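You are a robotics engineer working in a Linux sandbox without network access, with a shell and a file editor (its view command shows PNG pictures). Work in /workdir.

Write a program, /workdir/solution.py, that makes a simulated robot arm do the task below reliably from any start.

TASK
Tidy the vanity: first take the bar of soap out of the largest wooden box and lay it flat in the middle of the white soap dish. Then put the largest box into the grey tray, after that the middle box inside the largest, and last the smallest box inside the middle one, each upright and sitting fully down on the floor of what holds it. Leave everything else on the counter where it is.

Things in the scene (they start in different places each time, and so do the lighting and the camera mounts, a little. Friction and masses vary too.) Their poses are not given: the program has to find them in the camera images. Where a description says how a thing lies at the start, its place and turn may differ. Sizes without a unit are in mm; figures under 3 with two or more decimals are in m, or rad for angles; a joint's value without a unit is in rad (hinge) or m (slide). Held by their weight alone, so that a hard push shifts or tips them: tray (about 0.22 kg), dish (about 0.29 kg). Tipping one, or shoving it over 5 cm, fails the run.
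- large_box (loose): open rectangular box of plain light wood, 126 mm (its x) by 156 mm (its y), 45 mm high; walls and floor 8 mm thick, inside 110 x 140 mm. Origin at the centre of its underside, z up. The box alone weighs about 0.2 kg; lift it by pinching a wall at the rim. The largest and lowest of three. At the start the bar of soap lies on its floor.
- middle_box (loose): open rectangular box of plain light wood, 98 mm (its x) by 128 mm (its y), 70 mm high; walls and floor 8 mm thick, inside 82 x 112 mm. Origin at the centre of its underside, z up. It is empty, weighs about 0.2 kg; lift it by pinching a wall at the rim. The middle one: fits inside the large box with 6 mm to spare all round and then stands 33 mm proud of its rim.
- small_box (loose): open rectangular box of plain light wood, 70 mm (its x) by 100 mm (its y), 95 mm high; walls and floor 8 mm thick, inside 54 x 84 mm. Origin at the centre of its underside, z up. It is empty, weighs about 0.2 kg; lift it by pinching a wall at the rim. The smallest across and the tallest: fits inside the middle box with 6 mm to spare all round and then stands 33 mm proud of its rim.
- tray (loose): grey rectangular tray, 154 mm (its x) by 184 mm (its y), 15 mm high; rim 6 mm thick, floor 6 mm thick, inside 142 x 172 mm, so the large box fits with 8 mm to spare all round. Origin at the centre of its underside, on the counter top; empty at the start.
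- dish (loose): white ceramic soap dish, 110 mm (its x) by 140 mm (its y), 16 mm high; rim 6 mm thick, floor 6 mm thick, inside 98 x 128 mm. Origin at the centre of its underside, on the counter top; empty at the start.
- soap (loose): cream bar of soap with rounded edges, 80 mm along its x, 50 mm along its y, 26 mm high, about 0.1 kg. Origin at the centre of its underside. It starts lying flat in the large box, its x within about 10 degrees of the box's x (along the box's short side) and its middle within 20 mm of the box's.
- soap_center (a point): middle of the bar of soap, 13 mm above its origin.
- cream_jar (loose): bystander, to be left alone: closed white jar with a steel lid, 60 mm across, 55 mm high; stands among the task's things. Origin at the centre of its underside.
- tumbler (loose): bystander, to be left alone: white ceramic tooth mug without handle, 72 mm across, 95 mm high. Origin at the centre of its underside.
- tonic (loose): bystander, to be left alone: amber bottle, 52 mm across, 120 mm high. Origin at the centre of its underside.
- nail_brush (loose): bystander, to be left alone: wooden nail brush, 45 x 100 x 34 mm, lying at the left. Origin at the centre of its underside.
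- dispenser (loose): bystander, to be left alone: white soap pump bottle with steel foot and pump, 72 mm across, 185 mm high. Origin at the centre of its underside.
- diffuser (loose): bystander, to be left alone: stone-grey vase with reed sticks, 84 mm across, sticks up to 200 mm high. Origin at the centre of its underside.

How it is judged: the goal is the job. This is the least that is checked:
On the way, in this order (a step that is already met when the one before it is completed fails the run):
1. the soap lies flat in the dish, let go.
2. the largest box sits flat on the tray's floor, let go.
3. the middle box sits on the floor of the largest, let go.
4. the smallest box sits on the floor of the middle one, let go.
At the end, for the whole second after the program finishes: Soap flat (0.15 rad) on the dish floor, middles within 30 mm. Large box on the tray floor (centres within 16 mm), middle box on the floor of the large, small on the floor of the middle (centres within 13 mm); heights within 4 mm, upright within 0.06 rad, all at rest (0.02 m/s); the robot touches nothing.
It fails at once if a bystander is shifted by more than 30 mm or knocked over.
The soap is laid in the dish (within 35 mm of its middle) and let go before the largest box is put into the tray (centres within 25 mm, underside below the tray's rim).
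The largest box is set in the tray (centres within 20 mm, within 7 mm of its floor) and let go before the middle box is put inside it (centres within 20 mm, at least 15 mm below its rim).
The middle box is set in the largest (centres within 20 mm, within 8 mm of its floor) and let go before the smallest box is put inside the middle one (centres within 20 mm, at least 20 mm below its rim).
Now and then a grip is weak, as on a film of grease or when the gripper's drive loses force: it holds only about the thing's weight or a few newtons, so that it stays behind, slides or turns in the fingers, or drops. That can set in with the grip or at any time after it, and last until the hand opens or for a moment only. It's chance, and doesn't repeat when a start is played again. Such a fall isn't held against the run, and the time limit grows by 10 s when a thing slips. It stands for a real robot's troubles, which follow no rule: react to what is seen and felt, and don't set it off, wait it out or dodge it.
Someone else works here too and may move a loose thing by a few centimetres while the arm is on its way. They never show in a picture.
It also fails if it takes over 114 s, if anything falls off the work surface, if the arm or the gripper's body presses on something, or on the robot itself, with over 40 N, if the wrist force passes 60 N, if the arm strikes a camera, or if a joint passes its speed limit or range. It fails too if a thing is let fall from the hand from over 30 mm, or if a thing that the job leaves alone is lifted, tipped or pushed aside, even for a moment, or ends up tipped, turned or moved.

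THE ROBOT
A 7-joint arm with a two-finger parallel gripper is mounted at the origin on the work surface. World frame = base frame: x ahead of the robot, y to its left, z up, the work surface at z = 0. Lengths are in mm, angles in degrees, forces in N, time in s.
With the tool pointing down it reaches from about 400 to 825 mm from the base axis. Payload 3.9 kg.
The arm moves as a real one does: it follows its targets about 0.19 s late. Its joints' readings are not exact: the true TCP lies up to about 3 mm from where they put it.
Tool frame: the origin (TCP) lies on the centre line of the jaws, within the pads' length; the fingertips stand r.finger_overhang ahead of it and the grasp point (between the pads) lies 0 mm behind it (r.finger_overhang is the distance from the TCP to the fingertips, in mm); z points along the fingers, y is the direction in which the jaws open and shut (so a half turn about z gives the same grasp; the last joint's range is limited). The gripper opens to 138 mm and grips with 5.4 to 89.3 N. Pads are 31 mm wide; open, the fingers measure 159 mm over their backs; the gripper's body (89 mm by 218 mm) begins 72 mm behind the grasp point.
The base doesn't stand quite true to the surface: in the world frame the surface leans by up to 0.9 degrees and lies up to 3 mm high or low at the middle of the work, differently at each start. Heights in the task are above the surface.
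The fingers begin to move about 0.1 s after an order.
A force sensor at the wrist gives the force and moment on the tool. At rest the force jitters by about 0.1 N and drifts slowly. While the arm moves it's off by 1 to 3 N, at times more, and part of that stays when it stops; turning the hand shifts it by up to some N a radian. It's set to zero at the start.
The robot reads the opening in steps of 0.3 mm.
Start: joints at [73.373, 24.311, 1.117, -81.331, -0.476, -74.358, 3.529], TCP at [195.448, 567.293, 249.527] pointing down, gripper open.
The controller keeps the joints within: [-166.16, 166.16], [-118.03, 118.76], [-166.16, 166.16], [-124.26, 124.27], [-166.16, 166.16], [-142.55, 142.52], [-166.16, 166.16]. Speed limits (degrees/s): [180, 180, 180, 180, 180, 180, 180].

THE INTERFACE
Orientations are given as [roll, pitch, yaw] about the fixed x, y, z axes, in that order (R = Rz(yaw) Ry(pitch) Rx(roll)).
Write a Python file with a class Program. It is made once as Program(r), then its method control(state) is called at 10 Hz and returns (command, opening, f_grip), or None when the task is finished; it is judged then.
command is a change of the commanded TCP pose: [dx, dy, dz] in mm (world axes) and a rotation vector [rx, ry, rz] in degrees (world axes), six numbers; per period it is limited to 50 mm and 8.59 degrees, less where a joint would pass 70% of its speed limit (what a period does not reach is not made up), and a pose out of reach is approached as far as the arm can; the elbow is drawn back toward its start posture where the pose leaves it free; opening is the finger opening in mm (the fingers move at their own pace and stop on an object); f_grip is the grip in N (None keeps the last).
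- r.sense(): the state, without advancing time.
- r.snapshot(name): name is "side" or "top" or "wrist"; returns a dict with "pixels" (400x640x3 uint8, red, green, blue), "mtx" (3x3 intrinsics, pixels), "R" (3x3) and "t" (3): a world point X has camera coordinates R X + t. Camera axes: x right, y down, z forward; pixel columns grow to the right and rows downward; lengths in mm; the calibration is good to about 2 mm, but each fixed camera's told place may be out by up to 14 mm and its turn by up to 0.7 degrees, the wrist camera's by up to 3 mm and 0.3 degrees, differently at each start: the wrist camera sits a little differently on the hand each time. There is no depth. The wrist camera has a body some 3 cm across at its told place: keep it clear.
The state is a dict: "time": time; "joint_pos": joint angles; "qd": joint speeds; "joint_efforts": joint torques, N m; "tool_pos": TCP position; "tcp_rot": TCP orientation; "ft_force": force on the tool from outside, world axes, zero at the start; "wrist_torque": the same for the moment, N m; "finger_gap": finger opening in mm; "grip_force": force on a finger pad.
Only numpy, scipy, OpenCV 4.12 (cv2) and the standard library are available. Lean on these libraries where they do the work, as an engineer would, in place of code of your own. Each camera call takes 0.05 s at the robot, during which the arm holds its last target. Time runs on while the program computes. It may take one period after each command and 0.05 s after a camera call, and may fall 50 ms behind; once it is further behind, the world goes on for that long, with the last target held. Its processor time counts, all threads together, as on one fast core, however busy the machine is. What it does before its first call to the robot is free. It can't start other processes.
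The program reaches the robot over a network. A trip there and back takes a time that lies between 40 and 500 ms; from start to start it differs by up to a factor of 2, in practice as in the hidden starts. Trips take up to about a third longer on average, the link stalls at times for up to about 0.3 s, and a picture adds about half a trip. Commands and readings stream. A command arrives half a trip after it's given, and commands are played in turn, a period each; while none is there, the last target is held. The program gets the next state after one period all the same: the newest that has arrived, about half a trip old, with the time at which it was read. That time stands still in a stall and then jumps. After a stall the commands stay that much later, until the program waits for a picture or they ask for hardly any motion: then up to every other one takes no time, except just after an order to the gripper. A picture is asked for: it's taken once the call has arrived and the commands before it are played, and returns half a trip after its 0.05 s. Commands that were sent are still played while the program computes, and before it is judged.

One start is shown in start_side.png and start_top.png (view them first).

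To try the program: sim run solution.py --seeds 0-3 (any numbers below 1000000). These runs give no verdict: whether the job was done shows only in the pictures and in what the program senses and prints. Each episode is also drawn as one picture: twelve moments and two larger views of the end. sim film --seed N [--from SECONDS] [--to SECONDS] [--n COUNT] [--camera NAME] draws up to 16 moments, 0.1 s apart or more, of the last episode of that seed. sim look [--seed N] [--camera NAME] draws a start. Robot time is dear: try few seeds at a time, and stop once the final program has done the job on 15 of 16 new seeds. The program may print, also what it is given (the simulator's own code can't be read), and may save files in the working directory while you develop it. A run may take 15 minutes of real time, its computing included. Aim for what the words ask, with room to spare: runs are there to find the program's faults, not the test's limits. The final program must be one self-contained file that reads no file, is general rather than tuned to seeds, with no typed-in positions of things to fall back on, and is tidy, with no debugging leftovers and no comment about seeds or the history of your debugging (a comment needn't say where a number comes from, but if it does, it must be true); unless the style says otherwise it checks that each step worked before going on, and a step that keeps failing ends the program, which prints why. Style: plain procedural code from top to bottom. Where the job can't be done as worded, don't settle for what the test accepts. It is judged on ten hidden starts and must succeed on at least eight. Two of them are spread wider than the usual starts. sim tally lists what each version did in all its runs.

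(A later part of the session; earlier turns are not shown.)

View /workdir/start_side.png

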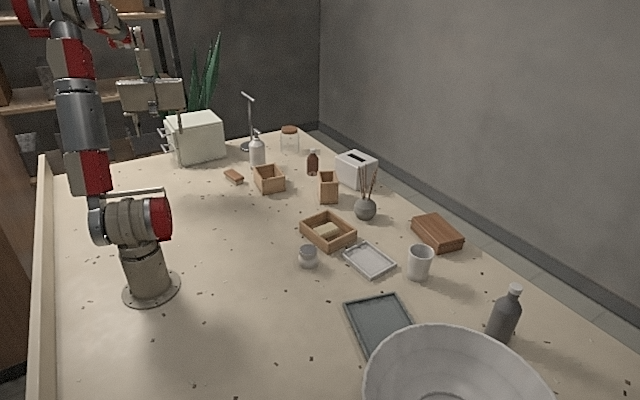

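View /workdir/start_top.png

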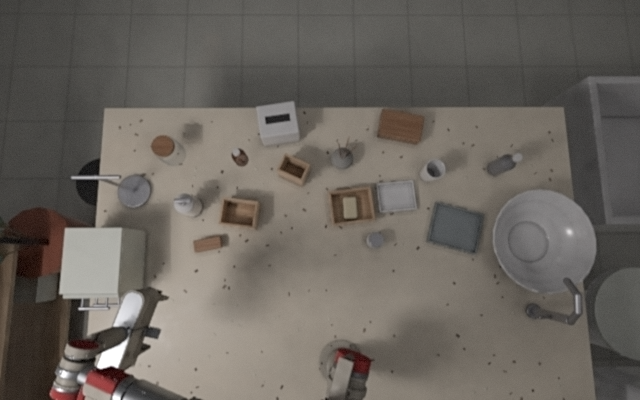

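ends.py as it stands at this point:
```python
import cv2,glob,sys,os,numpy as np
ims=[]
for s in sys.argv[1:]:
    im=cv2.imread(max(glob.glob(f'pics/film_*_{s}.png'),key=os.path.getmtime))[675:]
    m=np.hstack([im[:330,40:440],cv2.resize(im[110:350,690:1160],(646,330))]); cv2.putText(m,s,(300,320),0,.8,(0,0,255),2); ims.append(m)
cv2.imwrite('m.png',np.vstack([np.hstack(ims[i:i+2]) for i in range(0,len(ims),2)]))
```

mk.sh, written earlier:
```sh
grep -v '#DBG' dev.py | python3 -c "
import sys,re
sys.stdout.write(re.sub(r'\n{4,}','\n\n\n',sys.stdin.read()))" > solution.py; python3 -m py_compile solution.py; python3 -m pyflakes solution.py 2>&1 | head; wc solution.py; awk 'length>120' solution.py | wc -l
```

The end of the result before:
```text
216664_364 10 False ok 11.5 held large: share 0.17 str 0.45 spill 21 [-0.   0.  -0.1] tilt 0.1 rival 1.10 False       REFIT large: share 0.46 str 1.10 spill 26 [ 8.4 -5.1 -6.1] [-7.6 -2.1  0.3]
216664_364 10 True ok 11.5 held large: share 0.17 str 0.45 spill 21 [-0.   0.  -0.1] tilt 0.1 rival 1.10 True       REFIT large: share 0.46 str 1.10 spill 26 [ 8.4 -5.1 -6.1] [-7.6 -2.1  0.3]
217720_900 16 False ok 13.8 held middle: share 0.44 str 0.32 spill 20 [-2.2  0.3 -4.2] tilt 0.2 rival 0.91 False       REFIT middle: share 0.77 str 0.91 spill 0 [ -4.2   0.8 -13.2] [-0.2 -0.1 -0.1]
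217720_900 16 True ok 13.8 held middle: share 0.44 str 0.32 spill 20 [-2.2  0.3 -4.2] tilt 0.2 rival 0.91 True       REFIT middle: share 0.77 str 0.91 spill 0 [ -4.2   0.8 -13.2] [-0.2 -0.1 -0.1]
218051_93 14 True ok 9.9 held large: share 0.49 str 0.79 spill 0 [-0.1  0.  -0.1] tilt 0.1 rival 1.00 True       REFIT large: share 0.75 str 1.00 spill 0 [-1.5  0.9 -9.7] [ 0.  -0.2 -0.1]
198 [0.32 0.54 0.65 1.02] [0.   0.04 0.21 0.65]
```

```bash
cd /workdir; sh mk.sh; sim run solution.py --seeds 1008,1011,2000,2001 | cut -c1-220 | grep -v drawn
```

```text
 1109  6991 51096 solution.py
0
seed 1008: ran (83.78 s, 1.04 s of it while the program computed)
  peaks (forces smoothed over 0.04 s; joint_speed as a share of its limit): {'wrist_N': 14.16, 'joint_speed': 0.51}; upsets: ['dish was moved 19 mm at 11.6 s']
  printed:
    21.6 s: the soap is in the dish, 2.4 mm from its middle
    40.6 s: the large is in the tray, 3.3 mm from its middle
    57.8 s: the middle is in the large, 0.7 mm from its middle
    82.4 s: the small is in the middle, 0.9 mm from its middle
seed 1011: ran (86.9 s, 1.19 s of it while the program computed)
  peaks (forces smoothed over 0.04 s; joint_speed as a share of its limit): {'wrist_N': 16.63, 'joint_speed': 0.34}; upsets: ['dish was moved 32 mm at 11.2 s']
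  printed:
    21.1 s: the soap is in the dish, 2.4 mm from its middle
    47.0 s: the large is in the tray, 0.4 mm from its middle
    66.7 s: the middle is in the large, 0.8 mm from its middle
    85.5 s: the small is in the middle, 0.9 mm from its middle
seed 2000: ran (81.38 s, 0.88 s of it while the program computed)
  peaks (forces smoothed over 0.04 s; joint_speed as a share of its limit): {'wrist_N': 19.78, 'joint_speed': 0.33}; upsets: ['dish was moved 18 mm at 7.6 s']
  printed:
    22.4 s: the soap is in the dish, 2.1 mm from its middle
    40.4 s: the large is in the tray, 0.8 mm from its middle
    58.2 s: the middle is in the large, 1.0 mm from its middle
    80.0 s: the small is in the middle, 1.0 mm from its middle
seed 2001: ran (78.1 s, 0.66 s of it while the program computed)
  peaks (forces smoothed over 0.04 s; joint_speed as a share of its limit): {'wrist_N': 13.93, 'joint_speed': 0.28}
  printed:
    22.4 s: the soap is in the dish, 3.5 mm from its middle
    41.9 s: the large is in the tray, 2.8 mm from its middle
    59.0 s: the middle is in the large, 1.1 mm from its middle
    76.7 s: the small is in the middle, 1.2 mm from its middle
4 run
```

```bash
cd /workdir; sim run solution.py --seeds 2002-2005 | cut -c1-220 | grep -v drawn
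```

```text
seed 2002: ran (86.68 s, 0.87 s of it while the program computed)
  peaks (forces smoothed over 0.04 s; joint_speed as a share of its limit): {'wrist_N': 17.24, 'joint_speed': 0.32}
  printed:
    22.6 s: the soap is in the dish, 2.8 mm from its middle
    43.7 s: the large is in the tray, 1.5 mm from its middle
    62.6 s: the middle is in the large, 1.2 mm from its middle
    67.7 s: the grip on the small is weak
    69.3 s: the grip on the small is weak
    85.2 s: the small is in the middle, 0.8 mm from its middle
seed 2003: ran (83.63 s, 0.83 s of it while the program computed)
  peaks (forces smoothed over 0.04 s; joint_speed as a share of its limit): {'wrist_N': 16.27, 'joint_speed': 0.37}
  printed:
    22.3 s: the soap is in the dish, 2.5 mm from its middle
    41.1 s: the large is in the tray, 3.0 mm from its middle
    61.8 s: the middle is in the large, 0.8 mm from its middle
    82.2 s: the small is in the middle, 0.6 mm from its middle
seed 2004: ran (79.86 s, 1.02 s of it while the program computed)
  peaks (forces smoothed over 0.04 s; joint_speed as a share of its limit): {'wrist_N': 15.73, 'joint_speed': 0.23}; upsets: ['dish was moved 35 mm at 11.2 s']
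  printed:
    20.9 s: the soap is in the dish, 3.3 mm from its middle
    39.1 s: the large is in the tray, 2.0 mm from its middle
    57.9 s: the middle is in the large, 0.3 mm from its middle
    63.2 s: the grip on the small is weak
    78.4 s: the small is in the middle, 0.7 mm from its middle
seed 2005: ran (80.53 s, 0.42 s of it while the program computed)
  peaks (forces smoothed over 0.04 s; joint_speed as a share of its limit): {'wrist_N': 15.17, 'joint_speed': 0.26}; upsets: ['dish was moved 27 mm at 12.1 s']
  printed:
    22.9 s: the soap is in the dish, 1.3 mm from its middle
    41.8 s: the large is in the tray, 2.6 mm from its middle
    59.3 s: the middle is in the large, 1.2 mm from its middle
    79.1 s: the small is in the middle, 0.7 mm from its middle
4 run
```

```bash
cd /workdir; sim run solution.py --seeds 2006-2009 | cut -c1-220 | grep -v drawn
```

```text
seed 2006: ran (82.03 s, 0.8 s of it while the program computed)
  peaks (forces smoothed over 0.04 s; joint_speed as a share of its limit): {'wrist_N': 17.41, 'joint_speed': 0.56}; upsets: ['dish was moved 24 mm at 11.6 s']
  printed:
    22.2 s: the soap is in the dish, 3.0 mm from its middle
    40.3 s: the large is in the tray, 2.1 mm from its middle
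    59.9 s: the middle is in the large, 0.1 mm from its middle
    80.5 s: the small is in the middle, 1.5 mm from its middle
seed 2007: ran (85.24 s, 0.64 s of it while the program computed)
  peaks (forces smoothed over 0.04 s; joint_speed as a share of its limit): {'wrist_N': 12.86, 'joint_speed': 0.52}; upsets: ['dish was moved 34 mm at 11.3 s']
  printed:
    22.4 s: the soap is in the dish, 1.6 mm from its middle
    42.8 s: the large is in the tray, 1.0 mm from its middle
    48.1 s: the grip on the middle is weak
    62.8 s: the middle is in the large, 0.9 mm from its middle
    83.8 s: the small is in the middle, 0.8 mm from its middle
seed 2008: ran (78.59 s, 1.07 s of it while the program computed)
  peaks (forces smoothed over 0.04 s; joint_speed as a share of its limit): {'wrist_N': 17.04, 'joint_speed': 0.26}
  printed:
    20.2 s: the soap is in the dish, 1.8 mm from its middle
    37.9 s: the large is in the tray, 1.1 mm from its middle
    58.2 s: the middle is in the large, 0.9 mm from its middle
    77.2 s: the small is in the middle, 0.8 mm from its middle
seed 2009: ran (83.45 s, 1.07 s of it while the program computed)
  peaks (forces smoothed over 0.04 s; joint_speed as a share of its limit): {'wrist_N': 17.91, 'joint_speed': 0.31}; upsets: ['dish was moved 31 mm at 11.8 s']
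  printed:
    22.7 s: the soap is in the dish, 1.3 mm from its middle
    42.2 s: the large is in the tray, 1.8 mm from its middle
    62.7 s: the middle is in the large, 1.2 mm from its middle
    82.0 s: the small is in the middle, 1.7 mm from its middle
4 run
```

```bash
cd /workdir; sim run solution.py --seeds 2010-2012 | cut -c1-220 | grep -v drawn
```

```text
seed 2010: ran (80.33 s, 1.12 s of it while the program computed)
  peaks (forces smoothed over 0.04 s; joint_speed as a share of its limit): {'wrist_N': 16.28, 'joint_speed': 0.42}
  printed:
    22.4 s: the soap is in the dish, 2.2 mm from its middle
    41.3 s: the large is in the tray, 1.4 mm from its middle
    60.2 s: the middle is in the large, 0.3 mm from its middle
    78.9 s: the small is in the middle, 0.8 mm from its middle
seed 2011: ran (78.54 s, 0.82 s of it while the program computed)
  peaks (forces smoothed over 0.04 s; joint_speed as a share of its limit): {'wrist_N': 12.93, 'joint_speed': 0.39}; upsets: ['dish was moved 30 mm at 7.0 s']
  printed:
    20.6 s: the soap is in the dish, 2.0 mm from its middle
    38.2 s: the large is in the tray, 0.2 mm from its middle
    57.6 s: the middle is in the large, 0.8 mm from its middle
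    77.1 s: the small is in the middle, 1.1 mm from its middle
seed 2012: ran (80.05 s, 0.88 s of it while the program computed)
  peaks (forces smoothed over 0.04 s; joint_speed as a share of its limit): {'wrist_N': 12.89, 'joint_speed': 0.29}
  printed:
    20.6 s: the soap is in the dish, 0.3 mm from its middle
    39.0 s: the large is in the tray, 2.1 mm from its middle
    59.0 s: the middle is in the large, 1.6 mm from its middle
    78.6 s: the small is in the middle, 0.1 mm from its middle
3 run
```

```bash
cd /workdir; sim run solution.py --seeds 2013-2015 | cut -c1-220 | grep -v drawn; sim tally | tail -4; python3 ends.py $(seq 2000 2007); cp m.png m2.png; python3 ends.py $(seq 2008 2015) 1008 1011; grep -n -i "dbg\|seed\|pickle\|inject\|open(" solution.py
```

View /workdir/m2.png

View /workdir/m.png

```text
seed 2013: ran (80.98 s, 1.02 s of it while the program computed)
  peaks (forces smoothed over 0.04 s; joint_speed as a share of its limit): {'wrist_N': 13.55, 'joint_speed': 0.36}; upsets: ['dish was moved 24 mm at 11.5 s']
  printed:
    21.0 s: the soap is in the dish, 2.3 mm from its middle
    38.2 s: the large is in the tray, 1.7 mm from its middle
    44.2 s: the grip on the middle is weak
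    59.0 s: the middle is in the large, 1.8 mm from its middle
    79.6 s: the small is in the middle, 0.9 mm from its middle
seed 2014: ran (78.17 s, 0.76 s of it while the program computed)
  peaks (forces smoothed over 0.04 s; joint_speed as a share of its limit): {'wrist_N': 13.36, 'joint_speed': 0.24}; upsets: ['dish was moved 28 mm at 12.4 s']
  printed:
    8.8 s: the grip on the soap is weak
    22.6 s: the soap is in the dish, 0.5 mm from its middle
    39.6 s: the large is in the tray, 1.9 mm from its middle
    58.4 s: the middle is in the large, 1.5 mm from its middle
    76.8 s: the small is in the middle, 1.4 mm from its middle
seed 2015: ran (81.19 s, 0.64 s of it while the program computed)
  peaks (forces smoothed over 0.04 s; joint_speed as a share of its limit): {'wrist_N': 16.21, 'joint_speed': 0.29}; upsets: ['dish was moved 31 mm at 11.7 s']
  printed:
    21.6 s: the soap is in the dish, 3.9 mm from its middle
    40.3 s: the large is in the tray, 0.9 mm from its middle
    59.0 s: the middle is in the large, 0.5 mm from its middle
    79.8 s: the small is in the middle, 1.2 mm from its middle
3 run
version 11, dev.py: 2 runs, on seeds 50-51; peak wrist force 49 N, highest fall 43 mm, largest shift of a thing to be left alone 0 mm
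version 12, solution.py: 12 runs, on seeds 1000-1011; peak wrist force 27 N, highest fall 0 mm, largest shift of a thing to be left alone 0 mm
version 13, dev.py: 2 runs, on seeds 1008,1011; peak wrist force 17 N, highest fall 0 mm, largest shift of a thing to be left alone 0 mm
version 14, solution.py as it stands: 18 runs, on seeds 1008,1011,2000-2015; peak wrist force 20 N, highest fall 0 mm, largest shift of a thing to be left alone 0 mm
```

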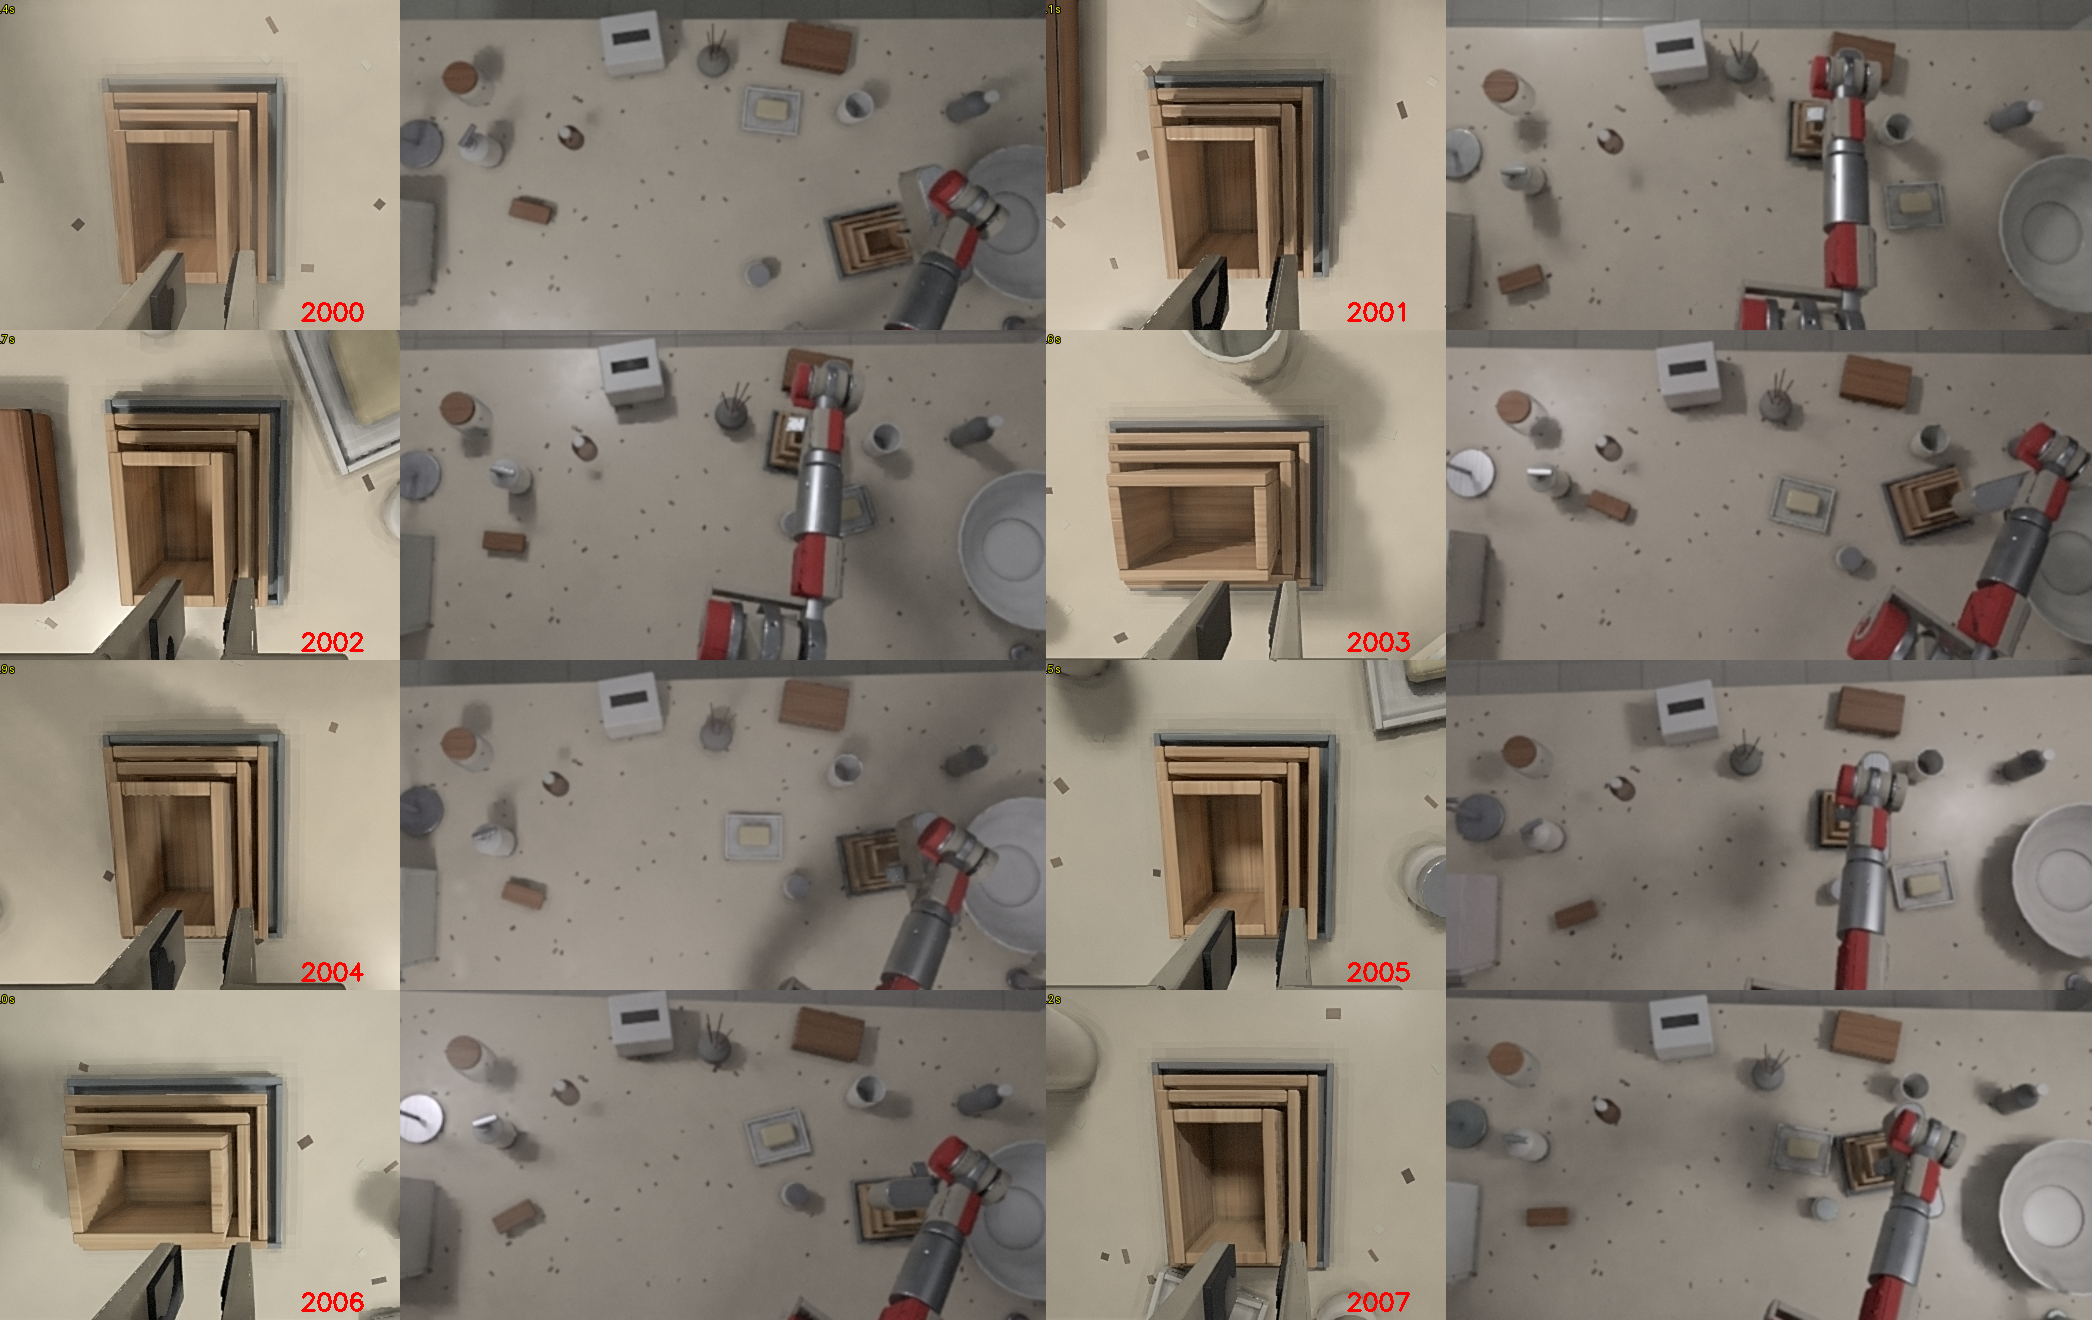

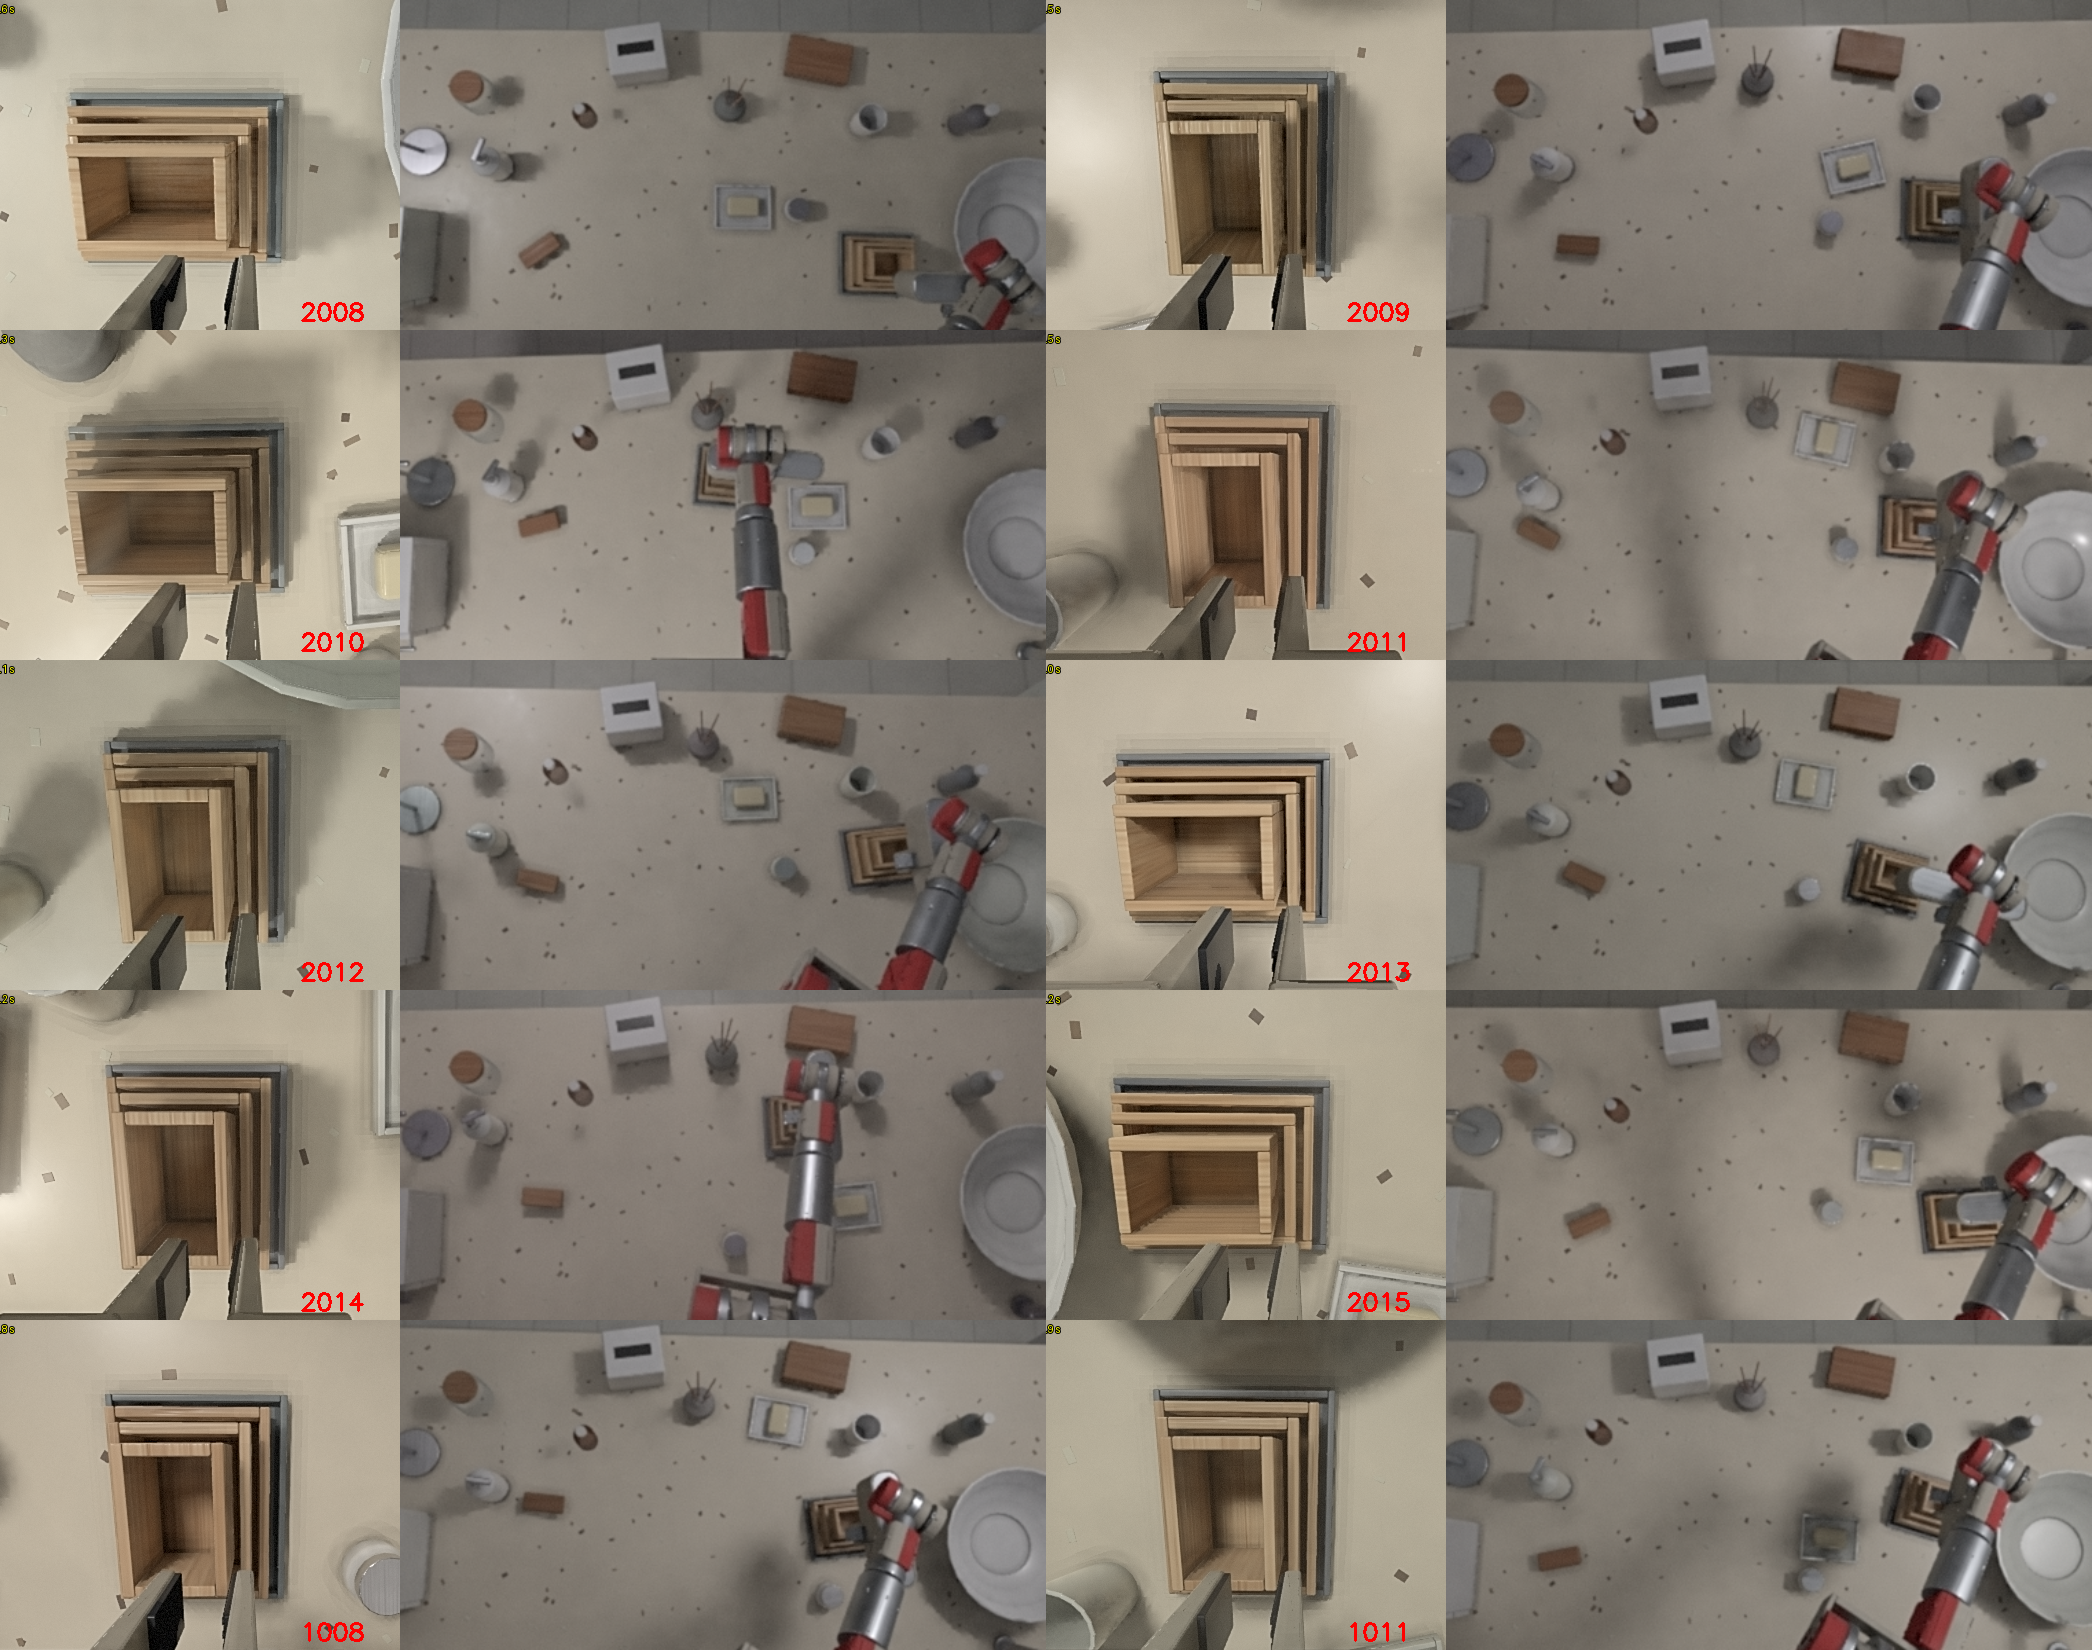

